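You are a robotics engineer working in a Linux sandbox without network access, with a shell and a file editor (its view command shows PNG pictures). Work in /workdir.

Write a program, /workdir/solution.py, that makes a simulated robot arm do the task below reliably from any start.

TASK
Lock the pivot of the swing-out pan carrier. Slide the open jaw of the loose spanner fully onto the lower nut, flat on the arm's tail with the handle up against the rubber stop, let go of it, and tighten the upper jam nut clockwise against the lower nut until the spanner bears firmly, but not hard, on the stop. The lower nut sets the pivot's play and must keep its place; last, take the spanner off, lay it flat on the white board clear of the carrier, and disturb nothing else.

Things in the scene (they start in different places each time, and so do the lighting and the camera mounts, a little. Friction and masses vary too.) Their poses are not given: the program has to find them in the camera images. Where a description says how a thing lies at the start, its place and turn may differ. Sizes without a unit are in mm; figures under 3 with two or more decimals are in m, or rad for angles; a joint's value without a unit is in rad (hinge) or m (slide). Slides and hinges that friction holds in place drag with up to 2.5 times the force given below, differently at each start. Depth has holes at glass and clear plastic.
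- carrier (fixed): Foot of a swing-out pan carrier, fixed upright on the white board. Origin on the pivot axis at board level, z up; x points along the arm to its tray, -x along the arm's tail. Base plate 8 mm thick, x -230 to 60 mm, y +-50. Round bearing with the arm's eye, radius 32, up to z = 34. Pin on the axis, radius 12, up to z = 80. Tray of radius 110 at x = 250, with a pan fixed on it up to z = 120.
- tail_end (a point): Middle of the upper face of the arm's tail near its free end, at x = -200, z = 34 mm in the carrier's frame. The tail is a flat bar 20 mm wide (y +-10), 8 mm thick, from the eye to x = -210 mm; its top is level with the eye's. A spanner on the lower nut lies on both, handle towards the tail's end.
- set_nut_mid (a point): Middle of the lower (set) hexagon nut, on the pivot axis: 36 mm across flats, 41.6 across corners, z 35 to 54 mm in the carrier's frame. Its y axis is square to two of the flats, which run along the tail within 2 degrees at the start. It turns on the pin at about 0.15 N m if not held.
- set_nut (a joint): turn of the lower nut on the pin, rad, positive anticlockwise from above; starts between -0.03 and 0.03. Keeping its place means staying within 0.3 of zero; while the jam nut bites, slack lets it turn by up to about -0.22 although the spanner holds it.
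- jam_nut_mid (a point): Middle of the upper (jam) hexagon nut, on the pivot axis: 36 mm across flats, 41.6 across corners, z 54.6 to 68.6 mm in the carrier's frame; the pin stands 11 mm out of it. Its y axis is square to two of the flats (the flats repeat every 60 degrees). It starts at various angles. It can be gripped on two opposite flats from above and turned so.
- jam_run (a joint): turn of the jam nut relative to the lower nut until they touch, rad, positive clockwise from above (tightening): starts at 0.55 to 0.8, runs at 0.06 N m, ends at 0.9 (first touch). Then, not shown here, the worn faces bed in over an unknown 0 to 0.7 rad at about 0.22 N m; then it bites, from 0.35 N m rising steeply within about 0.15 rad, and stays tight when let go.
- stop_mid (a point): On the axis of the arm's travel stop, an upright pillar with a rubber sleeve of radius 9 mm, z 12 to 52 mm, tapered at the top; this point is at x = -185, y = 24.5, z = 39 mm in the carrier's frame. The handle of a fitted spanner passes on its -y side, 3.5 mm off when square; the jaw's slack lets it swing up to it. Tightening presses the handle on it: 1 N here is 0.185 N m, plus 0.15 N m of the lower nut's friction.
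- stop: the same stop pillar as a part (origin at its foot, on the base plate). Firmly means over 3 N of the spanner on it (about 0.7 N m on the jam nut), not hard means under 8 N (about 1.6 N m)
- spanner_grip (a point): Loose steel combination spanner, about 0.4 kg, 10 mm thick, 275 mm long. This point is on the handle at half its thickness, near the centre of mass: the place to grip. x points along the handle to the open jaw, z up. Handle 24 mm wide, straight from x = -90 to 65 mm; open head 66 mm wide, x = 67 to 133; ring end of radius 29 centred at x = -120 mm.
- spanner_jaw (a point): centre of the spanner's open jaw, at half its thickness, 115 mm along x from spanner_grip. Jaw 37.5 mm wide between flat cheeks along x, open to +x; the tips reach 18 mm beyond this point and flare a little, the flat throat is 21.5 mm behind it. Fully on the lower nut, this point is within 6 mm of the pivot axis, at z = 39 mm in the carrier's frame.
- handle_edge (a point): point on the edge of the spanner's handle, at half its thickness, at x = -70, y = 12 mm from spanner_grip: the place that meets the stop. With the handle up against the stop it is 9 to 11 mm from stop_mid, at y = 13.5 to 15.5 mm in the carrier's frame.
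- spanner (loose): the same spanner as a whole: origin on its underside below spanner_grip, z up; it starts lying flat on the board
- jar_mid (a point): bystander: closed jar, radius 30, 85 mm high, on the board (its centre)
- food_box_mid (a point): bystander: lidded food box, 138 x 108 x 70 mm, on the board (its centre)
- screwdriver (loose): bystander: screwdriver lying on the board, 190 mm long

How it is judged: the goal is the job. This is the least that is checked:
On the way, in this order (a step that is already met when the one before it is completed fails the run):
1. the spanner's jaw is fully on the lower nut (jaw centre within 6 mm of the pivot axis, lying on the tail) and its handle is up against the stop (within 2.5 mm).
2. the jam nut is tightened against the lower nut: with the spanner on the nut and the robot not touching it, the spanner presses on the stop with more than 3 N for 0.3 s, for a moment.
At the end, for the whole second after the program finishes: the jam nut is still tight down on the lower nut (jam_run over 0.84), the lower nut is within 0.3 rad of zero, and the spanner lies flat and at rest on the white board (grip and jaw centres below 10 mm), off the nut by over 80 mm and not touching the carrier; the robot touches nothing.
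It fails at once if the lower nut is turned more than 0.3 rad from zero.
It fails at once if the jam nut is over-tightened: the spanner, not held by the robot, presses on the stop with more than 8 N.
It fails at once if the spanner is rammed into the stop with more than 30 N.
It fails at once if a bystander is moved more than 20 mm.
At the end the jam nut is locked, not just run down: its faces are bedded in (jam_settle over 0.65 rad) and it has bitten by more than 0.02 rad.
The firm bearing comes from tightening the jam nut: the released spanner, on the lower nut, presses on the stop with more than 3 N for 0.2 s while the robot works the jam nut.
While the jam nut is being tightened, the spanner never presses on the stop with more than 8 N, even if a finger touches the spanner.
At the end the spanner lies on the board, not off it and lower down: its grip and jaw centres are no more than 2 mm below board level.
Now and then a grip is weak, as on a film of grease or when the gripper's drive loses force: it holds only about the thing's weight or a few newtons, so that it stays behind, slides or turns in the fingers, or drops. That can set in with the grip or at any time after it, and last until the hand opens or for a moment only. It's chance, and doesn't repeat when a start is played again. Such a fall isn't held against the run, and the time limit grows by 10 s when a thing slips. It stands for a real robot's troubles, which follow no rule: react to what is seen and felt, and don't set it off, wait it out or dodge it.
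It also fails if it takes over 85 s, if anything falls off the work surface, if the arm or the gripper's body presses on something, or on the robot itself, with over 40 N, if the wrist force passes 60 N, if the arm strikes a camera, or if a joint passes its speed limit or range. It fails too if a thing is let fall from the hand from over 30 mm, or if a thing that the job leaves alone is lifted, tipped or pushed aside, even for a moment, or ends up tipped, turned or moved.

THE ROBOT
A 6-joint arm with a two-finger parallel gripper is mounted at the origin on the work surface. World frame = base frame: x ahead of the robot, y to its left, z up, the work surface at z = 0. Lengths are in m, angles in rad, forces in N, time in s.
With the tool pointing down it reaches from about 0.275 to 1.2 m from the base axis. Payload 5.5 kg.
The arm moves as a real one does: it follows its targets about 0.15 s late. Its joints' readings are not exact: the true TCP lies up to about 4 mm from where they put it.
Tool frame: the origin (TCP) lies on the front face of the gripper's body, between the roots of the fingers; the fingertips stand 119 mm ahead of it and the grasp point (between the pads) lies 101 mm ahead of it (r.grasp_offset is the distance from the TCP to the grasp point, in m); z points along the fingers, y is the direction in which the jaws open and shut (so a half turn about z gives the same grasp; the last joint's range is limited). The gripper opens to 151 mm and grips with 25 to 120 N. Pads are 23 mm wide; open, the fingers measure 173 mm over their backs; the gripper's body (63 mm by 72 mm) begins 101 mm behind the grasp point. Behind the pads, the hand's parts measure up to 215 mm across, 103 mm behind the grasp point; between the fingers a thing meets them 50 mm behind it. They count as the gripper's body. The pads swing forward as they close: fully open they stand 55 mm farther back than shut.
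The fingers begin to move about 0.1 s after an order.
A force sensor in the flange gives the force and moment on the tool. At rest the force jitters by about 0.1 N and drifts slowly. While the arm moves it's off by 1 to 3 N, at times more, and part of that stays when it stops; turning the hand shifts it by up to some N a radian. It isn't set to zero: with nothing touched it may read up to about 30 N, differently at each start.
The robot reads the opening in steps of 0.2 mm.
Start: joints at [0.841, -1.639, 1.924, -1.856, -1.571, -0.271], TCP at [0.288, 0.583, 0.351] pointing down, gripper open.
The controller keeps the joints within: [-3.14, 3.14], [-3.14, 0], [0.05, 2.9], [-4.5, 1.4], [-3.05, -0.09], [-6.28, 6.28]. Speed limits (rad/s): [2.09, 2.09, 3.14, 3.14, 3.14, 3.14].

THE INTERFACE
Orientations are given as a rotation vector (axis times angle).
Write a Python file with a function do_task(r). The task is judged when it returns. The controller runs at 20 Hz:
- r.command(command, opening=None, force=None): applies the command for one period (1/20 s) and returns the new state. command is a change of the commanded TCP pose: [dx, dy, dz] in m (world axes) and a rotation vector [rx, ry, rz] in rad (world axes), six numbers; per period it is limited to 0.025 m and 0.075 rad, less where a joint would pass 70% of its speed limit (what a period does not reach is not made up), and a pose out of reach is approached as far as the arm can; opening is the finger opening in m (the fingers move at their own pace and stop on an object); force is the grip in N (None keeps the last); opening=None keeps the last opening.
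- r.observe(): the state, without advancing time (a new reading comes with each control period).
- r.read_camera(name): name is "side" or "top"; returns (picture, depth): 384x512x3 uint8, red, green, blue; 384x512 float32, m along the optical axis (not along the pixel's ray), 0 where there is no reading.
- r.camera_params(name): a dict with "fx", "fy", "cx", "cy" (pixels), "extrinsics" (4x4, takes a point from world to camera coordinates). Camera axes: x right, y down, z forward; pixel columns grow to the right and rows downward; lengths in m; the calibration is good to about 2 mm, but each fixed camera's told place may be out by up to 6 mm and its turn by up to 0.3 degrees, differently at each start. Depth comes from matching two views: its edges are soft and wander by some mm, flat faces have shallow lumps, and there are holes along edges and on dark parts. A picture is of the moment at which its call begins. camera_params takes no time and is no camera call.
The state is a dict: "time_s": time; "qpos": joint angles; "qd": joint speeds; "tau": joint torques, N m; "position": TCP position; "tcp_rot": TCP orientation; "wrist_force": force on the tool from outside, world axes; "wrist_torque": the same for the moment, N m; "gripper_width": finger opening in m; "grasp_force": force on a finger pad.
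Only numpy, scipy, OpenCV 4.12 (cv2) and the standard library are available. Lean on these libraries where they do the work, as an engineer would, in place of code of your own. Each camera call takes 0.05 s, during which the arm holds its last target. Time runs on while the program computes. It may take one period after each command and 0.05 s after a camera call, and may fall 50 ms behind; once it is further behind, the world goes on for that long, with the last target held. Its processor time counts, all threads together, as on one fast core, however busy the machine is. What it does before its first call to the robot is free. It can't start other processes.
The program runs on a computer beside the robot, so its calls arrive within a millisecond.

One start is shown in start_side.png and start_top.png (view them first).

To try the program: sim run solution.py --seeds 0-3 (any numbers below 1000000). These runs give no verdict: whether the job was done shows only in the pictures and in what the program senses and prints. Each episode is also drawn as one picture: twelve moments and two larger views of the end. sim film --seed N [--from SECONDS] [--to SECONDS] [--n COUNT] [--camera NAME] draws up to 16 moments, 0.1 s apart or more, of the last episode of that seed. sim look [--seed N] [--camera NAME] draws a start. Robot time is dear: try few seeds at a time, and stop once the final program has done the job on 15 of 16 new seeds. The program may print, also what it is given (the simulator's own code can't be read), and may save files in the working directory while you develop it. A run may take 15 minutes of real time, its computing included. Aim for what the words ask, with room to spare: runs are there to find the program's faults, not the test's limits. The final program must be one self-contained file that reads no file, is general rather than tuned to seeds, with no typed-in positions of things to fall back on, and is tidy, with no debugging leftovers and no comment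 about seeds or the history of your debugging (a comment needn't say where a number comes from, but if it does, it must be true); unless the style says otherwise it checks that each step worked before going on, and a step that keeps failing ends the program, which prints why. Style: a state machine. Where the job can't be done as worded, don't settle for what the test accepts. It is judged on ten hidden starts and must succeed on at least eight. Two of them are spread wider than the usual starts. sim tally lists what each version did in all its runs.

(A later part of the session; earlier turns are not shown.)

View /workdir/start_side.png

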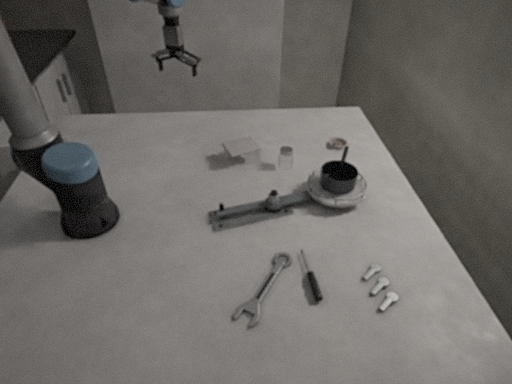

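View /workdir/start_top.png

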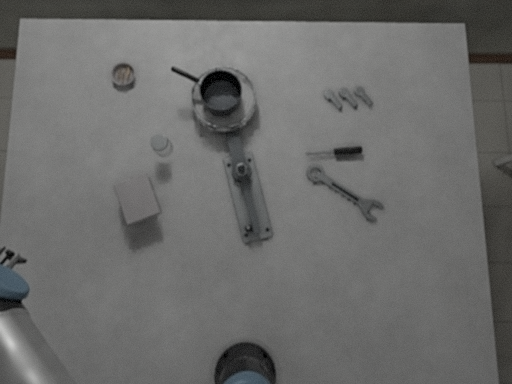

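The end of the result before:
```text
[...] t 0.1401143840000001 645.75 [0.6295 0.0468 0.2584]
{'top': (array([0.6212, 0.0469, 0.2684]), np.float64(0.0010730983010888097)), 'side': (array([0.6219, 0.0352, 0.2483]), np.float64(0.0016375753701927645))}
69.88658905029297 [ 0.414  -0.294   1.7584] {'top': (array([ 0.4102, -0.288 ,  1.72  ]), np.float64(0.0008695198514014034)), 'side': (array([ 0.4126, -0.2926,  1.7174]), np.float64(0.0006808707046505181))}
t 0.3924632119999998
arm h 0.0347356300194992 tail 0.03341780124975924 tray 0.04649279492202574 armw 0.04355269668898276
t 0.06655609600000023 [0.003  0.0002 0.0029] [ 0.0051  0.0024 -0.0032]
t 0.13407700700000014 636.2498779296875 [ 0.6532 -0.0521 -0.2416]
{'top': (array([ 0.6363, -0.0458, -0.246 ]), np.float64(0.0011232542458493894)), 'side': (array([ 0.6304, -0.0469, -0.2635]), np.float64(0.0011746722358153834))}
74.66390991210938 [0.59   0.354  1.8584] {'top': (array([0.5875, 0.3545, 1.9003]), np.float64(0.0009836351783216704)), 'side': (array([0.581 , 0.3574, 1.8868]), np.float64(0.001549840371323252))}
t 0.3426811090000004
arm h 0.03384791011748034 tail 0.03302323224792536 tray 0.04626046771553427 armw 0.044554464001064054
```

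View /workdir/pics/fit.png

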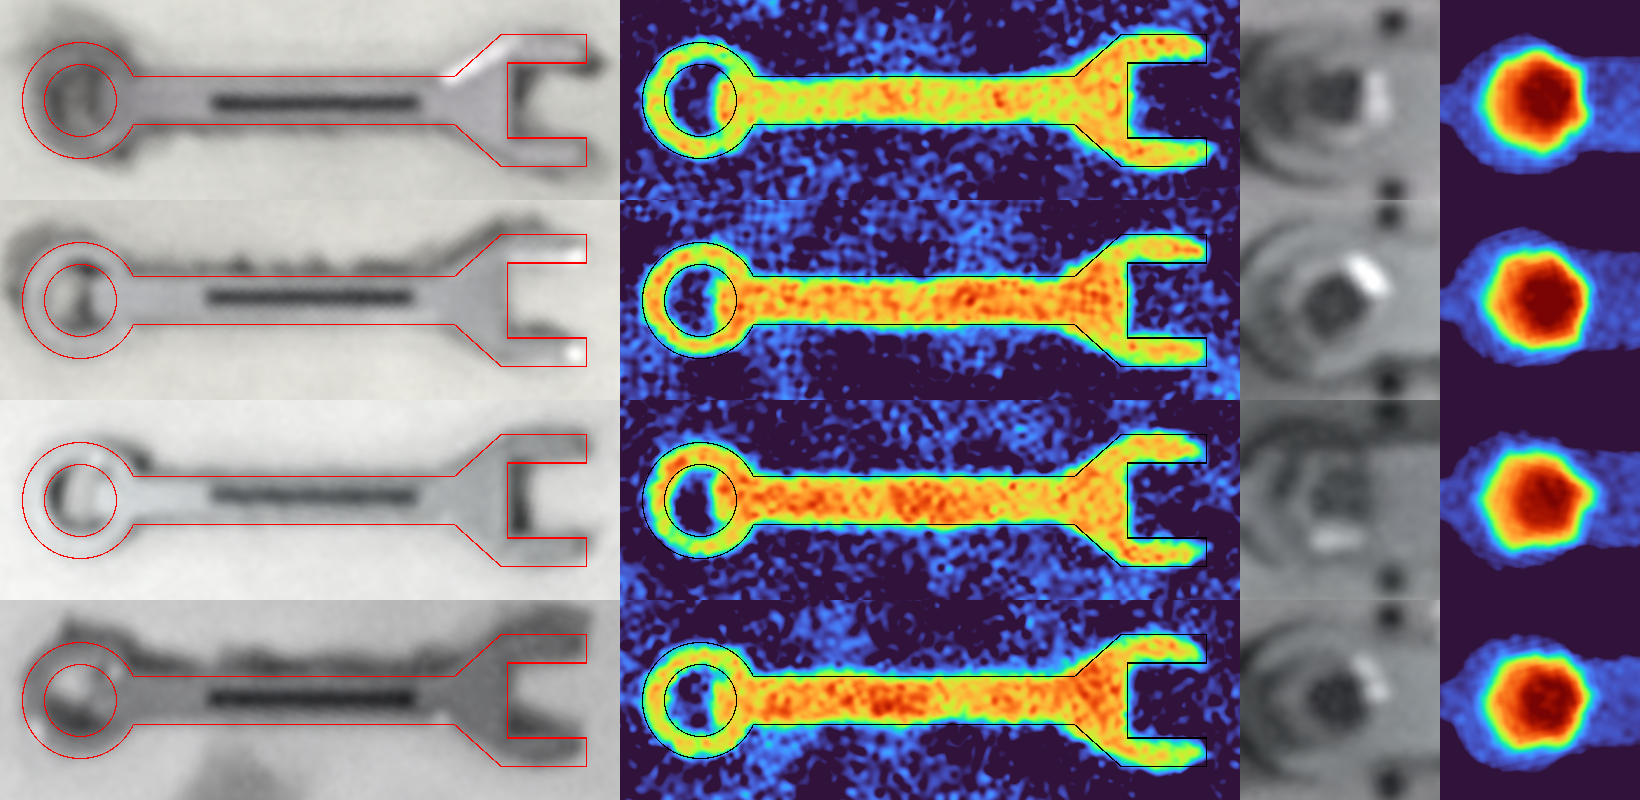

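```bash
cd /workdir; cat > exp_body.py <<'E'
import pickle
def down(yaw): return Rotation.from_euler('z',yaw)*Rotation.from_euler('x',np.pi)
class A:
    def __init__(s,r):
        s.r=r; s.o=r.observe(); s.p=s.o['position'].copy(); s.R=Rotation.from_rotvec(s.o['tcp_rot']); s.log=[]; s.tag=''; s.w=None
    def step(s,p=None,R=None,w=None,f=None):
        p=s.p if p is None else np.array(p); R=s.R if R is None else R
        if w is not None: s.w=w
        s.o=s.r.command(np.r_[p-s.p,(R*s.R.inv()).as_rotvec()],opening=w,force=f); s.p=p; s.R=R
        s.log.append(dict(s.o,cp=p.copy(),cR=R.as_rotvec(),tag=s.tag,cw=s.w))
    def move(s,p,R=None,v=.35,w=None):
        R=s.R if R is None else R; p0,R0=s.p,s.R; rv=(R*R0.inv()).as_rotvec()
        n=int(np.ceil(max(1.57*np.linalg.norm(p-p0)/v,1.57*np.linalg.norm(rv)/1.3,.25)*20))
        for i in range(1,n+1):
            u=.5-.5*np.cos(np.pi*i/n); s.step(p0+u*(p-p0),Rotation.from_rotvec(u*rv)*R0,w)
    def wait(s,n,**k):
        for i in range(n): s.step(**k)
    def touch(s,v=.01):
        s.wait(8); f0=s.o['wrist_force'].copy()
        for i in range(120):
            s.step(s.p-[0,0,v/20])
            if s.o['wrist_force'][2]-f0[2]>4: break
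        z=s.o['position'][2]; s.wait(6); print(s.tag,'touch z',z,s.o['position'][2],s.p[2],'w',s.o['gripper_width'],s.o['wrist_force']-f0); return z
def do_task(r):
    np.set_printoptions(precision=4,suppress=True)
    v=View([r.read_camera('top') for i in range(8)],r.camera_params('top')); g=v.height_map()
    def cs(x,y):
        m=np.minimum(box(x,y,-.21,.15,.014),np.hypot(x-.25,y)-.11)
        return np.where(m<0,1.,np.where(m<0.04,-.5,0))
    sc,c=search(((g>0.022)&(g<0.15)).astype('f4'),lambda x,y:cs(x+.075,y),0.33,0.1)
    c[:2]-=.075*np.array([np.cos(c[2]),np.sin(c[2])]); c,_=fit_carrier(v,c); c,_=fit_carrier(v,c); print(c)
    a=A(r)
    try:
        a.tag='go'; a.step(w=0,f=25); a.move(np.r_[c[:2],.30],down(c[2])); a.move(np.r_[c[:2],.119+.092])
        a.tag='pin'; z=a.touch(); a.move(np.r_[c[:2],z+.006]); a.wait(12,w=.05)
        a.move(np.r_[c[:2],z-.008])
        for k in range(4):
            a.tag='turn'; a.move(a.p,down(c[2]+k*np.pi/2),w=.05); a.wait(10); f0=a.o['wrist_force'].copy(); a.tag='pinch%d'%k
            w=.05
            while w>.02:
                w-=.0007; a.step(w=w); df=a.o['wrist_force']-f0
                if np.linalg.norm(df[:2])>2 or a.o['grasp_force']>2: break
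            w=a.o['gripper_width']; a.wait(4); d=a.R.apply([0,1,0]); off=np.sign(df@d)*-(w-.024)/2
            print(k,w,df,'centre',a.o['position'][:2]+off*d[:2],off); a.wait(5,w=.05); a.move(a.p+off*d*(k<2))
        a.tag='up';a.move(a.p+[0,0,.04]); a.move(a.p,down(c[2]+np.pi/2))
        q=np.r_[c[:2],0]+rot_z(c[2])@[-.15,-.12,0]
        a.move(q+[0,0,.25]);a.move(q+[0,0,.13])
        for w in (0,.024,.036,.05,.07):
            a.tag='board%g'%w; a.wait(12,w=w); z=a.touch(); a.move(q+[0,0,z+.005])
        a.tag='grip'; a.move(q+[0,0,.16]); a.wait(25,w=0.0); a.wait(25,w=.07,f=80);a.wait(25,w=0.02)
    finally:
        pickle.dump(a.log,open('data/exp1.pkl','wb'))
E
cat perc.py exp_body.py > exp1.py; sim run exp1.py --seeds 1
cat > show.py <<'E'
import pickle,sys,numpy as np
from scipy.spatial.transform import Rotation
L=pickle.load(open(sys.argv[1],'rb')); t0,t1=float(sys.argv[2]),float(sys.argv[3]); k=int(sys.argv[4]) if len(sys.argv)>4 else 1
f=lambda a,s,fm:' '.join(fm%(x*s) for x in a)
for o in [o for o in L if t0<=o['time_s']<=t1][::k]:
    R=Rotation.from_rotvec(o['tcp_rot']).as_matrix(); C=Rotation.from_rotvec(o['cR']).as_matrix()
    print('%5.2f %s p %s e %s yaw %.3f %.3f F %s T %s w %.1f %.1f g %.1f'%(o['time_s'],o['tag'][:8],f(o['position'],1e3,'%.1f'),f(o['cp']-o['position'],1e3,'%.2f'),np.arctan2(R[1,0],R[0,0]),np.arctan2(C[1,0],C[0,0]),f(o['wrist_force'],1,'%.1f'),f(o['wrist_torque'],1,'%.3f'),o['gripper_width']*1e3,(o['cw'] or 0)*1e3,o['grasp_force']))
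E
python3 show.py data/exp1.pkl 0 4.5 4;python3 show.py data/exp1.pkl 4.5 12 1
```

```text
seed 1: stopped at 32.72 s: the force at the wrist passed 60 N (32.72 s, 0.12 s of it while the program computed)
  peaks (forces smoothed over 0.04 s; joint_speed as a share of its limit): {'wrist_N': 61.94, 'joint_speed': 0.41}
  printed:
    [0.621  0.0469 0.2684]
    pin touch z 0.1986861564639676 0.19856708034870169 0.19699999999999998 w 0.0 [-26.8215   2.2352  45.6198]
    0 0.024177999999999998 [ 0.4269 -2.8603  0.1171] centre [0.6212 0.0465] -8.89999999999988e-05
    1 0.027632 [ 2.3475  1.1465 -1.5036] centre [0.6198 0.0467] -0.001816
    2 0.024177999999999998 [ 0.1307 -3.4362  0.1727] centre [0.6194 0.0461] 8.89999999999988e-05
    3 0.031086 [ 2.8866  1.1068 -1.4501] centre [0.6164 0.0457] 0.0035429999999999993
seed 1 drawn, picture: /workdir/pics/film_5_1.png
1 run
 0.57 go p 287.9 582.8 350.7 e 0.02 -0.00 0.01 yaw 1.112 1.112 F 1.0 -5.9 -2.6 T -0.065 0.020 -0.083 w 150.9 0.0 g 0.0
 0.77 go p 288.8 581.3 350.6 e 3.08 -4.96 -0.46 yaw 1.110 1.102 F 0.5 -4.8 -2.8 T 0.020 0.088 -0.076 w 134.4 0.0 g 0.0
 0.97 go p 295.6 570.4 349.5 e 8.21 -13.29 -1.25 yaw 1.093 1.072 F 0.5 -4.6 -2.7 T 0.040 0.087 -0.067 w 100.0 0.0 g 0.0
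 1.17 go p 309.9 547.7 347.4 e 13.10 -21.38 -2.05 yaw 1.057 1.023 F -0.8 -5.2 -3.6 T 0.048 0.083 -0.078 w 64.5 0.0 g 0.0
 1.37 go p 331.3 513.6 344.3 e 17.29 -28.44 -2.77 yaw 1.003 0.958 F 0.4 -4.9 -1.6 T 0.037 0.078 -0.069 w 32.5 0.0 g 0.0
 1.57 go p 358.6 470.0 340.2 e 20.59 -34.13 -3.36 yaw 0.934 0.881 F -0.6 -5.0 -3.2 T 0.007 0.071 -0.080 w 0.9 0.0 g 0.0
 1.77 go p 390.6 418.8 335.3 e 22.95 -38.21 -3.69 yaw 0.854 0.794 F -1.6 -5.3 -2.3 T -0.012 0.069 -0.081 w 0.0 0.0 g 0.0
 1.97 go p 425.7 362.7 329.9 e 24.21 -40.49 -3.88 yaw 0.765 0.702 F -1.3 -4.8 -2.2 T -0.029 0.048 -0.082 w 0.0 0.0 g 0.0
 2.17 go p 462.0 304.3 324.4 e 24.36 -40.84 -3.89 yaw 0.673 0.609 F -0.6 -5.6 -3.5 T -0.053 0.040 -0.089 w 0.0 0.0 g 0.0
 2.37 go p 498.0 246.4 318.9 e 23.33 -39.19 -3.71 yaw 0.582 0.521 F -1.2 -6.2 -2.2 T -0.066 0.023 -0.093 w -0.0 0.0 g 0.0
 2.57 go p 531.9 191.7 313.7 e 21.21 -35.56 -3.37 yaw 0.496 0.440 F -2.3 -6.3 -3.6 T -0.090 0.021 -0.104 w 0.0 0.0 g 0.0
 2.77 go p 562.0 143.0 309.1 e 18.07 -30.19 -2.85 yaw 0.419 0.372 F -3.4 -6.8 -1.9 T -0.112 0.008 -0.100 w 0.0 0.0 g 0.0
 2.97 go p 586.9 102.5 305.3 e 14.02 -23.28 -2.25 yaw 0.356 0.319 F -3.8 -6.9 -2.5 T -0.122 -0.005 -0.104 w 0.0 0.0 g 0.0
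 3.17 go p 605.5 72.3 302.4 e 9.25 -15.31 -1.49 yaw 0.308 0.284 F -3.4 -7.1 -2.5 T -0.126 -0.013 -0.105 w 0.0 0.0 g 0.0
 3.37 go p 616.8 53.9 300.6 e 4.03 -6.60 -0.59 yaw 0.279 0.269 F -3.8 -7.0 -2.9 T -0.133 -0.012 -0.110 w 0.0 0.0 g 0.0
 3.57 go p 621.0 47.6 295.9 e 0.07 -0.67 -23.35 yaw 0.270 0.268 F -4.0 -6.9 -0.4 T -0.064 0.032 -0.108 w 0.0 0.0 g 0.0
 3.77 go p 621.8 46.8 250.1 e -0.78 0.10 -35.74 yaw 0.269 0.268 F -3.2 -6.2 -3.6 T -0.039 0.023 -0.107 w 0.0 0.0 g 0.0
 3.97 pin p 620.7 47.0 215.1 e 0.31 -0.05 -4.08 yaw 0.268 0.268 F -3.6 -6.7 -4.4 T -0.029 0.054 -0.115 w -0.0 0.0 g 0.0
 4.17 pin p 621.0 46.9 211.3 e 0.06 -0.02 -0.25 yaw 0.268 0.268 F -3.9 -6.6 -2.6 T -0.031 0.045 -0.112 w -0.0 0.0 g 0.0
 4.37 pin p 621.1 46.9 210.7 e -0.04 0.02 -1.16 yaw 0.268 0.268 F -3.6 -6.9 -2.0 T -0.032 0.048 -0.109 w 0.0 0.0 g 0.0
 4.52 pin p 621.1 46.9 209.3 e -0.02 0.01 -1.35 yaw 0.268 0.268 F -3.4 -6.8 -2.3 T -0.031 0.047 -0.118 w -0.0 0.0 g 0.0
 4.57 pin p 621.1 46.9 208.9 e -0.02 0.00 -1.37 yaw 0.268 0.268 F -3.5 -6.7 -2.4 T -0.031 0.047 -0.119 w 0.0 0.0 g 0.0
 4.62 pin p 621.1 46.9 208.4 e -0.02 0.01 -1.36 yaw 0.268 0.268 F -3.5 -6.9 -2.3 T -0.030 0.049 -0.116 w 0.0 0.0 g 0.0
 4.67 pin p 621.0 46.9 207.9 e -0.00 -0.00 -1.38 yaw 0.268 0.268 F -3.7 -7.1 -2.4 T -0.032 0.052 -0.114 w 0.0 0.0 g 0.0
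 4.72 pin p 621.0 46.9 207.4 e 0.00 -0.01 -1.36 yaw 0.268 0.268 F -3.6 -6.7 -2.4 T -0.036 0.050 -0.108 w -0.0 0.0 g 0.0
 4.77 pin p 621.0 46.9 206.9 e 0.00 -0.01 -1.37 yaw 0.268 0.268 F -3.5 -6.4 -2.3 T -0.036 0.044 -0.111 w 0.0 0.0 g 0.0
 4.82 pin p 621.0 46.9 206.4 e 0.02 -0.01 -1.36 yaw 0.268 0.268 F -3.4 -6.4 -2.3 T -0.035 0.045 -0.107 w -0.0 0.0 g 0.0
 4.87 pin p 621.0 46.9 205.9 e -0.01 -0.01 -1.40 yaw 0.268 0.268 F -3.2 -6.8 -2.2 T -0.031 0.035 -0.116 w 0.0 0.0 g 0.0
 4.92 pin p 621.1 46.9 205.4 e -0.01 0.02 -1.37 yaw 0.268 0.268 F -3.4 -6.8 -2.4 T -0.031 0.040 -0.112 w -0.0 0.0 g 0.0
 4.97 pin p 621.0 46.9 204.9 e 0.00 -0.00 -1.37 yaw 0.268 0.268 F -3.7 -7.2 -2.3 T -0.024 0.045 -0.122 w 0.0 0.0 g 0.0
 5.02 pin p 621.0 47.0 204.4 e 0.00 -0.02 -1.35 yaw 0.268 0.268 F -3.6 -7.0 -2.0 T -0.034 0.039 -0.120 w -0.0 0.0 g 0.0
 5.07 pin p 621.1 46.9 203.9 e -0.01 -0.01 -1.40 yaw 0.268 0.268 F -3.6 -7.2 -2.0 T -0.029 0.039 -0.117 w 0.0 0.0 g 0.0
 5.12 pin p 621.1 46.9 203.4 e -0.01 -0.00 -1.38 yaw 0.268 0.268 F -3.3 -6.8 -1.9 T -0.036 0.041 -0.117 w 0.0 0.0 g 0.0
 5.17 pin p 621.0 46.9 202.9 e -0.00 -0.01 -1.36 yaw 0.268 0.268 F -3.6 -6.7 -2.1 T -0.033 0.037 -0.114 w 0.0 0.0 g 0.0
 5.22 pin p 621.0 46.9 202.4 e 0.00 0.01 -1.36 yaw 0.268 0.268 F -3.5 -6.6 -1.9 T -0.031 0.039 -0.112 w 0.0 0.0 g 0.0
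 5.27 pin p 621.1 46.9 201.9 e -0.03 0.01 -1.39 yaw 0.268 0.268 F -3.5 -6.4 -2.1 T -0.027 0.037 -0.112 w -0.0 0.0 g 0.0
 5.32 pin p 621.1 46.9 201.4 e -0.03 0.01 -1.41 yaw 0.268 0.268 F -3.5 -6.7 -1.6 T -0.032 0.041 -0.114 w 0.0 0.0 g 0.0
 5.37 pin p 621.0 46.9 200.8 e 0.03 -0.02 -1.33 yaw 0.268 0.268 F -3.4 -6.6 -1.8 T -0.030 0.035 -0.112 w -0.0 0.0 g 0.0
 5.42 pin p 621.0 47.0 200.4 e 0.04 -0.03 -1.35 yaw 0.269 0.268 F -3.3 -6.8 -2.2 T -0.029 0.037 -0.120 w 0.0 0.0 g 0.0
 5.47 pin p 621.0 46.9 199.8 e 0.01 -0.00 -1.33 yaw 0.268 0.268 F -3.7 -6.7 -1.9 T -0.036 0.033 -0.113 w 0.0 0.0 g 0.0
 5.52 pin p 621.0 46.9 199.4 e 0.00 0.01 -1.36 yaw 0.268 0.268 F -3.4 -7.0 -1.7 T -0.033 0.034 -0.118 w 0.0 0.0 g 0.0
 5.57 pin p 621.0 47.0 198.9 e 0.00 -0.02 -1.38 yaw 0.268 0.268 F -3.8 -6.4 1.2 T 0.063 0.212 -0.110 w 0.0 0.0 g 1.9
 5.62 pin p 621.1 46.9 198.7 e -0.06 0.02 -1.69 yaw 0.268 0.268 F -16.4 -5.3 22.6 T 0.576 5.036 -0.094 w 0.0 0.0 g 12.6
 5.67 pin p 621.2 46.9 198.6 e -0.12 0.05 -1.64 yaw 0.269 0.268 F -23.6 -5.0 33.1 T 0.790 7.845 -0.102 w 0.0 0.0 g 17.5
 5.72 pin p 621.1 46.9 198.6 e -0.10 0.05 -1.59 yaw 0.269 0.268 F -27.1 -4.4 38.5 T 0.935 9.350 -0.095 w 0.0 0.0 g 20.3
 5.77 pin p 621.2 46.9 198.6 e -0.13 0.05 -1.58 yaw 0.269 0.268 F -29.3 -4.3 41.3 T 0.995 10.076 -0.100 w 0.0 0.0 g 21.7
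 5.82 pin p 621.2 46.9 198.6 e -0.12 0.04 -1.55 yaw 0.269 0.268 F -29.8 -4.3 42.4 T 1.016 10.425 -0.100 w 0.0 0.0 g 22.3
 5.87 pin p 621.2 46.9 198.6 e -0.15 0.03 -1.62 yaw 0.269 0.268 F -29.8 -4.2 43.3 T 1.020 10.600 -0.096 w 0.0 0.0 g 22.6
 5.92 pin p 621.2 46.9 198.6 e -0.11 0.05 -1.57 yaw 0.269 0.268 F -30.5 -4.7 43.3 T 1.026 10.692 -0.105 w 0.0 0.0 g 22.7
 5.97 pin p 621.2 46.9 198.6 e -0.11 0.04 -0.85 yaw 0.269 0.268 F -30.1 -4.2 42.0 T 1.022 10.419 -0.106 w 0.0 0.0 g 22.0
 6.02 pin p 621.1 46.9 198.7 e -0.07 0.00 1.00 yaw 0.269 0.268 F -23.3 -4.6 29.9 T 0.831 7.885 -0.101 w 0.0 0.0 g 16.1
 6.07 pin p 621.0 47.0 198.9 e 0.01 -0.04 3.15 yaw 0.269 0.268 F -7.5 -6.4 1.7 T 0.105 1.564 -0.101 w 0.0 0.0 g 2.0
 6.12 pin p 621.0 47.0 199.5 e 0.06 -0.06 4.44 yaw 0.269 0.268 F -3.5 -6.5 -2.9 T -0.028 0.041 -0.114 w 0.0 0.0 g 0.0
 6.17 pin p 621.0 46.9 200.9 e 0.05 -0.01 3.80 yaw 0.268 0.268 F -3.7 -7.1 -2.7 T -0.033 0.061 -0.116 w 0.0 0.0 g 0.0
 6.22 pin p 621.1 46.9 202.3 e -0.03 -0.01 2.34 yaw 0.268 0.268 F -3.8 -6.5 -2.2 T -0.037 0.052 -0.117 w 0.0 50.0 g 0.0
 6.27 pin p 621.1 46.9 203.4 e -0.08 0.01 1.27 yaw 0.268 0.268 F -3.9 -6.6 -2.4 T -0.035 0.049 -0.114 w 0.0 50.0 g 0.0
 6.32 pin p 621.1 46.9 204.0 e -0.06 0.02 0.68 yaw 0.268 0.268 F -4.0 -6.8 -3.1 T -0.031 0.062 -0.111 w 6.3 50.0 g 0.0
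 6.37 pin p 621.1 46.9 204.4 e -0.06 0.00 0.33 yaw 0.268 0.268 F -4.0 -6.9 -3.1 T -0.028 0.062 -0.122 w 14.3 50.0 g 0.0
 6.42 pin p 621.1 46.9 204.5 e -0.06 0.00 0.15 yaw 0.268 0.268 F -3.8 -6.8 -2.9 T -0.034 0.059 -0.115 w 22.3 50.0 g 0.0
 6.47 pin p 621.1 46.9 204.6 e -0.05 0.01 0.07 yaw 0.268 0.268 F -3.8 -6.5 -3.0 T -0.025 0.071 -0.111 w 30.3 50.0 g 0.0
 6.52 pin p 621.0 46.9 204.6 e 0.01 0.00 0.09 yaw 0.268 0.268 F -4.0 -6.8 -2.8 T -0.029 0.066 -0.116 w 38.3 50.0 g 0.0
 6.57 pin p 621.1 47.0 204.7 e -0.01 -0.02 0.02 yaw 0.268 0.268 F -3.6 -6.6 -2.9 T -0.028 0.067 -0.113 w 46.3 50.0 g 0.0
 6.62 pin p 621.0 46.9 204.7 e 0.01 -0.02 0.03 yaw 0.268 0.268 F -3.8 -6.8 -3.0 T -0.033 0.051 -0.112 w 49.9 50.0 g 0.0
 6.67 pin p 621.0 47.0 204.6 e 0.02 -0.02 0.04 yaw 0.268 0.268 F -3.8 -6.8 -2.7 T -0.025 0.061 -0.110 w 49.9 50.0 g 0.0
 6.72 pin p 621.0 46.9 204.7 e -0.01 0.01 -0.00 yaw 0.268 0.268 F -3.7 -6.7 -3.1 T -0.030 0.055 -0.112 w 49.9 50.0 g 0.0
 6.77 pin p 621.0 46.9 204.7 e 0.02 -0.02 0.02 yaw 0.268 0.268 F -3.7 -6.8 -2.9 T -0.037 0.057 -0.112 w 49.9 50.0 g 0.0
 6.82 pin p 621.0 46.9 204.7 e 0.00 -0.01 -1.31 yaw 0.268 0.268 F -3.8 -6.6 -3.0 T -0.029 0.068 -0.115 w 49.9 50.0 g 0.0
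 6.87 pin p 621.1 46.9 204.3 e -0.08 0.00 -4.48 yaw 0.268 0.268 F -3.5 -6.5 -2.4 T -0.029 0.054 -0.111 w 49.9 50.0 g 0.0
 6.92 pin p 621.2 46.9 203.1 e -0.15 0.04 -7.61 yaw 0.268 0.268 F -4.1 -6.4 -2.1 T -0.027 0.051 -0.118 w 49.9 50.0 g 0.0
 6.97 pin p 621.2 46.9 200.9 e -0.19 0.01 -8.83 yaw 0.269 0.268 F -3.7 -6.5 -1.2 T -0.042 0.034 -0.117 w 49.9 50.0 g 0.0
 7.02 pin p 621.2 46.9 197.9 e -0.14 0.01 -7.18 yaw 0.269 0.268 F -3.2 -7.0 -2.3 T -0.037 0.042 -0.121 w 49.9 50.0 g 0.0
 7.07 turn p 621.1 46.9 195.0 e -0.01 0.01 -4.36 yaw 0.268 0.268 F -3.2 -7.2 -3.0 T -0.036 0.048 -0.121 w 49.9 50.0 g 0.0
 7.12 turn p 621.0 46.9 193.1 e 0.09 -0.01 -2.37 yaw 0.268 0.268 F -4.2 -6.3 -2.5 T -0.031 0.053 -0.114 w 49.9 50.0 g 0.0
 7.17 turn p 620.9 47.0 191.9 e 0.15 -0.04 -1.17 yaw 0.268 0.268 F -3.8 -6.8 -2.8 T -0.032 0.049 -0.119 w 49.9 50.0 g 0.0
 7.22 turn p 620.9 47.0 191.3 e 0.11 -0.04 -0.59 yaw 0.268 0.268 F -3.6 -6.5 -2.3 T -0.034 0.045 -0.112 w 49.9 50.0 g 0.0
 7.27 turn p 621.0 46.9 191.0 e 0.05 -0.02 -0.31 yaw 0.268 0.268 F -3.5 -7.1 -2.3 T -0.033 0.044 -0.118 w 49.9 50.0 g 0.0
 7.32 turn p 621.0 47.0 190.8 e 0.04 -0.03 -0.16 yaw 0.269 0.268 F -3.6 -7.1 -1.9 T -0.034 0.037 -0.115 w 49.9 50.0 g 0.0
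 7.37 turn p 621.0 47.0 190.7 e 0.03 -0.02 -0.06 yaw 0.269 0.268 F -3.9 -7.0 -2.0 T -0.032 0.042 -0.123 w 49.9 50.0 g 0.0
 7.42 turn p 621.0 46.9 190.7 e 0.00 0.00 -0.04 yaw 0.268 0.268 F -3.9 -7.1 -2.3 T -0.034 0.040 -0.120 w 49.9 50.0 g 0.0
 7.47 turn p 621.0 46.9 190.7 e 0.02 -0.01 -0.01 yaw 0.268 0.268 F -3.6 -7.1 -1.9 T -0.035 0.041 -0.118 w 49.9 50.0 g 0.0
 7.52 turn p 621.0 46.9 190.7 e 0.01 -0.01 -0.02 yaw 0.268 0.268 F -3.9 -7.0 -2.0 T -0.034 0.040 -0.121 w 49.9 50.0 g 0.0
 7.57 turn p 621.0 46.9 190.7 e 0.01 -0.01 0.01 yaw 0.268 0.268 F -4.0 -6.9 -2.2 T -0.036 0.045 -0.120 w 49.9 50.0 g 0.0
 7.62 turn p 621.0 46.9 190.7 e 0.00 0.00 -0.01 yaw 0.268 0.268 F -3.9 -6.7 -2.3 T -0.034 0.041 -0.120 w 49.9 50.0 g 0.0
 7.67 turn p 621.0 46.9 190.7 e -0.00 -0.01 0.01 yaw 0.268 0.268 F -3.7 -7.0 -2.1 T -0.040 0.042 -0.120 w 49.9 50.0 g 0.0
 7.72 turn p 621.0 47.0 190.7 e 0.00 -0.02 0.01 yaw 0.268 0.268 F -3.7 -6.9 -1.9 T -0.040 0.043 -0.117 w 49.9 50.0 g 0.0
 7.77 turn p 621.0 46.9 190.7 e -0.00 -0.02 -0.01 yaw 0.268 0.268 F -3.8 -6.9 -2.1 T -0.032 0.044 -0.116 w 49.9 50.0 g 0.0
 7.82 pinch0 p 621.1 46.9 190.7 e -0.01 0.01 0.01 yaw 0.268 0.268 F -3.8 -7.0 -1.9 T -0.037 0.039 -0.118 w 49.9 49.3 g 0.0
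 7.87 pinch0 p 621.1 46.9 190.7 e -0.02 0.00 0.01 yaw 0.268 0.268 F -3.7 -6.9 -1.9 T -0.032 0.037 -0.120 w 49.9 48.6 g 0.0
 7.92 pinch0 p 621.1 46.9 190.7 e -0.01 0.00 -0.00 yaw 0.268 0.268 F -3.9 -7.0 -2.2 T -0.036 0.045 -0.118 w 49.3 47.9 g 0.0
 7.97 pinch0 p 621.1 46.9 190.7 e -0.02 -0.01 0.02 yaw 0.268 0.268 F -3.5 -7.0 -2.1 T -0.029 0.041 -0.116 w 48.7 47.2 g 0.0
 8.02 pinch0 p 621.0 46.9 190.7 e 0.01 -0.00 0.01 yaw 0.268 0.268 F -3.8 -7.0 -1.9 T -0.035 0.037 -0.124 w 47.9 46.5 g 0.0
 8.07 pinch0 p 621.0 46.9 190.7 e 0.03 -0.01 0.03 yaw 0.268 0.268 F -3.6 -6.8 -2.2 T -0.034 0.034 -0.120 w 47.3 45.8 g 0.0
 8.12 pinch0 p 621.0 46.9 190.7 e 0.01 -0.02 0.02 yaw 0.268 0.268 F -4.0 -7.0 -1.9 T -0.033 0.044 -0.112 w 46.5 45.1 g 0.0
 8.17 pinch0 p 621.0 46.9 190.7 e -0.01 0.01 0.01 yaw 0.268 0.268 F -3.8 -6.8 -2.2 T -0.027 0.041 -0.114 w 45.8 44.4 g 0.0
 8.22 pinch0 p 621.0 46.9 190.7 e 0.02 0.00 0.02 yaw 0.268 0.268 F -3.7 -6.8 -2.3 T -0.032 0.046 -0.121 w 45.1 43.7 g 0.0
 8.27 pinch0 p 621.0 47.0 190.7 e -0.00 -0.03 0.01 yaw 0.268 0.268 F -3.7 -7.0 -2.5 T -0.038 0.045 -0.123 w 44.4 43.0 g 0.0
 8.32 pinch0 p 621.0 46.9 190.7 e 0.01 -0.00 0.01 yaw 0.268 0.268 F -3.9 -7.0 -2.2 T -0.038 0.047 -0.119 w 43.6 42.3 g 0.0
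 8.37 pinch0 p 621.0 46.9 190.7 e -0.01 -0.01 0.01 yaw 0.268 0.268 F -3.9 -7.0 -1.9 T -0.038 0.041 -0.116 w 43.0 41.6 g 0.0
 8.42 pinch0 p 621.1 47.0 190.7 e -0.01 -0.03 0.00 yaw 0.269 0.268 F -3.7 -7.0 -2.0 T -0.034 0.045 -0.123 w 42.4 40.9 g 0.0
 8.47 pinch0 p 621.1 46.9 190.7 e -0.01 -0.01 -0.01 yaw 0.268 0.268 F -3.6 -7.0 -2.1 T -0.038 0.037 -0.121 w 41.6 40.2 g 0.0
 8.52 pinch0 p 621.0 46.9 190.7 e 0.00 0.00 -0.01 yaw 0.268 0.268 F -4.0 -7.0 -1.9 T -0.034 0.048 -0.121 w 41.0 39.5 g 0.0
 8.57 pinch0 p 621.1 46.9 190.7 e -0.01 0.00 -0.01 yaw 0.268 0.268 F -3.9 -7.0 -2.1 T -0.038 0.039 -0.115 w 40.2 38.8 g 0.0
 8.62 pinch0 p 621.1 47.0 190.7 e -0.01 -0.03 0.02 yaw 0.268 0.268 F -3.8 -7.0 -2.0 T -0.031 0.041 -0.119 w 39.6 38.1 g 0.0
 8.67 pinch0 p 621.1 46.9 190.7 e -0.01 -0.01 0.00 yaw 0.268 0.268 F -3.9 -6.8 -2.0 T -0.034 0.040 -0.122 w 38.8 37.4 g 0.0
 8.72 pinch0 p 621.0 46.9 190.7 e 0.01 0.01 0.01 yaw 0.268 0.268 F -3.8 -6.8 -2.2 T -0.031 0.048 -0.118 w 38.2 36.7 g 0.0
 8.77 pinch0 p 621.1 46.9 190.7 e -0.01 0.00 0.00 yaw 0.268 0.268 F -3.5 -7.2 -1.9 T -0.033 0.042 -0.120 w 37.4 36.0 g 0.0
 8.82 pinch0 p 621.1 47.0 190.7 e -0.02 -0.02 -0.01 yaw 0.268 0.268 F -3.9 -7.2 -1.9 T -0.031 0.038 -0.115 w 36.7 35.3 g 0.0
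 8.87 pinch0 p 621.1 46.9 190.7 e -0.02 -0.01 -0.00 yaw 0.268 0.268 F -3.9 -6.9 -1.9 T -0.035 0.041 -0.113 w 36.0 34.6 g 0.0
 8.92 pinch0 p 621.1 46.9 190.7 e -0.01 -0.00 -0.00 yaw 0.268 0.268 F -3.9 -6.8 -2.2 T -0.029 0.045 -0.118 w 35.3 33.9 g 0.0
 8.97 pinch0 p 621.0 46.9 190.6 e 0.01 -0.01 0.04 yaw 0.268 0.268 F -3.6 -7.0 -1.9 T -0.034 0.042 -0.117 w 34.7 33.2 g 0.0
 9.02 pinch0 p 621.1 46.9 190.7 e -0.01 0.01 0.01 yaw 0.268 0.268 F -3.7 -6.9 -2.1 T -0.030 0.045 -0.121 w 33.9 32.5 g 0.0
 9.07 pinch0 p 621.0 46.9 190.7 e -0.00 -0.01 -0.00 yaw 0.268 0.268 F -3.9 -6.7 -2.1 T -0.032 0.039 -0.114 w 33.3 31.8 g 0.0
 9.12 pinch0 p 621.1 46.9 190.7 e -0.01 -0.02 -0.03 yaw 0.268 0.268 F -3.7 -7.0 -2.1 T -0.033 0.040 -0.123 w 32.5 31.1 g 0.0
 9.17 pinch0 p 621.1 46.9 190.7 e -0.03 0.01 -0.03 yaw 0.268 0.268 F -4.0 -7.1 -2.2 T -0.035 0.039 -0.106 w 31.9 30.4 g 0.0
 9.22 pinch0 p 621.0 46.9 190.7 e -0.01 -0.00 0.00 yaw 0.268 0.268 F -3.6 -6.9 -2.1 T -0.032 0.039 -0.119 w 31.1 29.7 g 0.0
 9.27 pinch0 p 621.0 46.9 190.7 e -0.00 -0.00 0.02 yaw 0.268 0.268 F -3.5 -6.8 -2.0 T -0.038 0.039 -0.119 w 30.5 29.0 g 0.0
 9.32 pinch0 p 621.0 47.0 190.7 e 0.00 -0.02 0.02 yaw 0.268 0.268 F -3.9 -6.8 -2.2 T -0.028 0.042 -0.125 w 29.7 28.3 g 0.0
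 9.37 pinch0 p 621.1 46.9 190.7 e -0.01 -0.00 0.01 yaw 0.268 0.268 F -3.5 -7.0 -1.9 T -0.032 0.042 -0.118 w 29.0 27.6 g 0.0
 9.42 pinch0 p 621.1 46.9 190.7 e -0.01 0.00 -0.01 yaw 0.268 0.268 F -3.7 -6.9 -2.0 T -0.032 0.041 -0.122 w 28.3 26.9 g 0.0
 9.47 pinch0 p 621.0 46.9 190.7 e -0.00 0.01 -0.01 yaw 0.268 0.268 F -3.6 -6.9 -2.0 T -0.026 0.043 -0.113 w 27.6 26.2 g 0.0
 9.52 pinch0 p 621.0 46.9 190.7 e -0.00 -0.01 0.01 yaw 0.268 0.268 F -3.7 -6.8 -1.9 T -0.035 0.041 -0.118 w 26.8 25.5 g 0.0
 9.57 pinch0 p 621.0 46.9 190.7 e 0.02 0.00 0.03 yaw 0.268 0.268 F -3.6 -7.2 -2.0 T -0.031 0.043 -0.115 w 26.2 24.8 g 0.0
 9.62 pinch0 p 621.1 46.9 190.7 e -0.02 -0.00 -0.01 yaw 0.268 0.268 F -3.6 -6.7 -2.0 T -0.032 0.039 -0.119 w 25.6 24.1 g 0.0
 9.67 pinch0 p 621.0 46.9 190.7 e 0.00 0.02 0.01 yaw 0.268 0.268 F -3.5 -7.8 -2.0 T -0.406 0.033 -0.121 w 24.8 23.4 g 0.4
 9.72 pinch0 p 621.1 46.8 190.8 e -0.05 0.17 -0.07 yaw 0.268 0.268 F -3.3 -9.7 -2.0 T -1.133 0.009 -0.125 w 24.2 22.7 g 1.3
 9.77 pinch0 p 621.2 46.6 190.8 e -0.15 0.32 -0.16 yaw 0.268 0.268 F -3.3 -11.5 -1.9 T -1.880 -0.059 -0.138 w 23.5 22.7 g 2.3
 9.82 pinch0 p 621.2 46.5 190.9 e -0.18 0.44 -0.19 yaw 0.268 0.268 F -3.3 -13.3 -2.1 T -2.633 -0.116 -0.146 w 22.8 22.7 g 3.2
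 9.87 pinch0 p 621.2 46.5 190.8 e -0.15 0.47 -0.16 yaw 0.268 0.268 F -3.2 -13.4 -2.1 T -2.559 -0.168 -0.141 w 22.8 22.7 g 3.2
 9.92 pinch0 p 621.2 46.5 190.9 e -0.18 0.47 -0.18 yaw 0.268 0.268 F -3.4 -13.4 -2.0 T -2.539 -0.156 -0.141 w 22.8 22.7 g 3.1
 9.97 pinch0 p 621.2 46.4 190.9 e -0.17 0.49 -0.16 yaw 0.268 0.268 F -3.3 -13.1 -1.9 T -2.531 -0.151 -0.145 w 22.8 50.0 g 3.1
10.02 pinch0 p 621.2 46.4 190.9 e -0.18 0.49 -0.18 yaw 0.268 0.268 F -3.3 -12.9 -2.1 T -2.528 -0.153 -0.147 w 22.8 50.0 g 3.1
10.07 pinch0 p 621.1 46.7 190.8 e -0.09 0.18 -0.09 yaw 0.268 0.268 F -3.5 -6.5 -2.4 T -0.002 0.054 -0.125 w 29.2 50.0 g 0.0
10.12 pinch0 p 621.1 46.9 190.7 e -0.03 0.06 0.00 yaw 0.268 0.268 F -3.7 -7.0 -2.3 T -0.017 0.055 -0.120 w 37.1 50.0 g 0.0
10.17 pinch0 p 621.0 46.9 190.7 e -0.00 0.03 0.01 yaw 0.268 0.268 F -3.7 -6.9 -1.7 T -0.034 0.050 -0.115 w 45.1 50.0 g 0.0
10.22 pinch0 p 621.0 46.9 190.7 e 0.01 0.02 0.03 yaw 0.268 0.268 F -3.3 -6.8 -2.5 T -0.034 0.037 -0.119 w 49.8 50.0 g 0.0
10.27 pinch0 p 621.0 46.9 190.7 e -0.01 0.02 -0.01 yaw 0.268 0.268 F -3.4 -6.8 -2.4 T -0.029 0.045 -0.117 w 49.9 50.0 g 0.0
10.32 pinch0 p 621.0 47.0 190.7 e -0.02 0.03 0.03 yaw 0.268 0.268 F -3.5 -7.0 -2.1 T -0.031 0.046 -0.116 w 49.9 50.0 g 0.0
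10.37 pinch0 p 621.0 47.0 190.7 e -0.02 0.04 0.01 yaw 0.268 0.268 F -3.7 -6.9 -2.3 T -0.026 0.044 -0.117 w 49.9 50.0 g 0.0
10.42 pinch0 p 621.0 47.0 190.7 e -0.00 0.02 0.02 yaw 0.268 0.268 F -3.4 -6.6 -2.2 T -0.033 0.043 -0.119 w 49.9 50.0 g 0.0
10.47 turn p 621.0 47.0 190.7 e 0.01 -0.01 0.04 yaw 0.269 0.271 F -3.6 -7.0 -2.3 T -0.031 0.041 -0.116 w 49.9 50.0 g 0.0
10.52 turn p 621.0 47.0 190.7 e 0.00 -0.01 -0.00 yaw 0.269 0.279 F -3.5 -7.2 -2.0 T -0.030 0.047 -0.112 w 49.9 50.0 g 0.0
10.57 turn p 621.0 47.0 190.7 e 0.02 0.00 0.02 yaw 0.272 0.292 F -3.5 -6.9 -2.5 T -0.034 0.050 -0.115 w 49.9 50.0 g 0.0
10.62 turn p 621.0 47.0 190.7 e -0.01 0.00 -0.00 yaw 0.279 0.311 F -3.0 -6.7 -2.4 T -0.033 0.046 -0.120 w 49.9 50.0 g 0.0
10.67 turn p 621.0 47.0 190.7 e 0.01 -0.00 0.02 yaw 0.289 0.335 F -3.5 -6.8 -2.1 T -0.030 0.042 -0.125 w 49.9 50.0 g 0.0
10.72 turn p 621.0 47.0 190.7 e -0.00 -0.01 0.02 yaw 0.305 0.363 F -3.6 -7.2 -2.3 T -0.037 0.032 -0.120 w 49.9 50.0 g 0.0
10.77 turn p 621.0 47.0 190.7 e -0.00 -0.03 -0.00 yaw 0.325 0.396 F -3.3 -6.9 -2.6 T -0.038 0.042 -0.116 w 49.9 50.0 g 0.0
10.82 turn p 621.0 47.0 190.7 e -0.03 -0.01 -0.03 yaw 0.349 0.434 F -3.3 -6.4 -2.5 T -0.043 0.041 -0.115 w 49.9 50.0 g 0.0
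10.87 turn p 621.0 47.0 190.7 e -0.01 -0.03 0.01 yaw 0.379 0.476 F -3.5 -6.7 -2.3 T -0.036 0.044 -0.115 w 49.9 50.0 g 0.0
10.92 turn p 621.0 47.0 190.7 e 0.01 -0.03 0.03 yaw 0.413 0.522 F -2.4 -6.6 -2.3 T -0.035 0.044 -0.108 w 49.9 50.0 g 0.0
10.97 turn p 621.0 47.0 190.6 e 0.03 -0.02 0.04 yaw 0.451 0.571 F -2.5 -6.7 -1.7 T -0.042 0.032 -0.105 w 49.9 50.0 g 0.0
11.02 turn p 621.0 47.0 190.7 e 0.01 -0.01 0.02 yaw 0.494 0.624 F -2.4 -7.0 -2.2 T -0.040 0.042 -0.104 w 49.9 50.0 g 0.0
11.07 turn p 621.0 47.0 190.7 e 0.01 -0.01 0.03 yaw 0.540 0.680 F -2.6 -6.8 -1.9 T -0.039 0.034 -0.107 w 49.9 50.0 g 0.0
11.12 turn p 621.0 47.0 190.7 e -0.02 0.02 -0.00 yaw 0.590 0.738 F -1.5 -7.1 -2.2 T -0.051 0.042 -0.105 w 49.9 50.0 g 0.0
11.17 turn p 621.0 47.0 190.7 e -0.02 -0.01 -0.00 yaw 0.643 0.799 F -1.2 -7.2 -2.3 T -0.049 0.028 -0.104 w 49.9 50.0 g 0.0
11.22 turn p 621.0 47.0 190.7 e 0.00 -0.01 -0.01 yaw 0.699 0.861 F -1.1 -6.4 -1.9 T -0.047 0.033 -0.092 w 49.9 50.0 g 0.0
11.27 turn p 621.0 47.0 190.7 e -0.02 0.00 -0.04 yaw 0.757 0.925 F -0.5 -6.7 -2.5 T -0.050 0.033 -0.100 w 49.9 50.0 g 0.0
11.32 turn p 621.0 47.0 190.7 e 0.00 -0.01 0.03 yaw 0.817 0.989 F -0.5 -5.1 -2.0 T -0.050 0.024 -0.097 w 49.9 50.0 g 0.0
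11.37 turn p 621.0 47.0 190.7 e -0.03 -0.01 0.00 yaw 0.879 1.054 F 0.4 -6.1 -1.8 T -0.049 0.018 -0.094 w 49.9 50.0 g 0.0
11.42 turn p 621.0 47.0 190.7 e -0.01 -0.02 0.00 yaw 0.942 1.119 F 0.6 -6.1 -3.0 T -0.056 0.023 -0.084 w 49.9 50.0 g 0.0
11.47 turn p 621.0 47.0 190.7 e -0.00 0.01 0.03 yaw 1.006 1.183 F 1.3 -6.4 -2.9 T -0.057 0.012 -0.084 w 49.9 50.0 g 0.0
11.52 turn p 621.0 47.1 190.7 e 0.02 -0.05 0.03 yaw 1.070 1.247 F 1.1 -6.6 -2.5 T -0.058 0.012 -0.080 w 49.9 50.0 g 0.0
11.57 turn p 621.0 47.0 190.7 e 0.01 -0.02 0.02 yaw 1.134 1.309 F 0.9 -6.0 -2.9 T -0.056 0.008 -0.081 w 49.9 50.0 g 0.0
11.62 turn p 621.0 47.0 190.7 e -0.00 -0.02 0.01 yaw 1.197 1.369 F 0.3 -5.7 -2.8 T -0.064 0.008 -0.073 w 49.9 50.0 g 0.0
11.67 turn p 621.0 47.0 190.7 e -0.00 -0.01 0.00 yaw 1.260 1.428 F 1.0 -6.2 -2.8 T -0.059 -0.003 -0.073 w 49.9 50.0 g 0.0
11.72 turn p 621.0 47.0 190.7 e 0.00 -0.01 0.01 yaw 1.321 1.483 F 2.0 -6.0 -2.2 T -0.054 0.001 -0.067 w 49.9 50.0 g 0.0
11.77 turn p 621.0 47.0 190.7 e -0.01 0.00 -0.02 yaw 1.380 1.536 F 2.2 -4.7 -2.1 T -0.055 -0.004 -0.061 w 49.9 50.0 g 0.0
11.82 turn p 621.0 47.0 190.7 e -0.01 -0.00 0.00 yaw 1.437 1.586 F 2.4 -4.3 -2.3 T -0.056 -0.005 -0.065 w 49.9 50.0 g 0.0
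11.87 turn p 621.0 47.0 190.7 e 0.01 0.00 0.02 yaw 1.492 1.632 F 1.9 -4.2 -1.9 T -0.056 -0.013 -0.055 w 49.9 50.0 g 0.0
11.92 turn p 621.0 47.0 190.7 e 0.00 -0.01 0.01 yaw 1.543 1.674 F 2.4 -3.6 -2.1 T -0.060 -0.020 -0.065 w 49.9 50.0 g 0.0
11.97 turn p 621.0 47.0 190.7 e 0.01 -0.00 0.02 yaw 1.591 1.711 F 3.3 -4.6 -2.3 T -0.058 -0.010 -0.053 w 49.9 50.0 g 0.0
```

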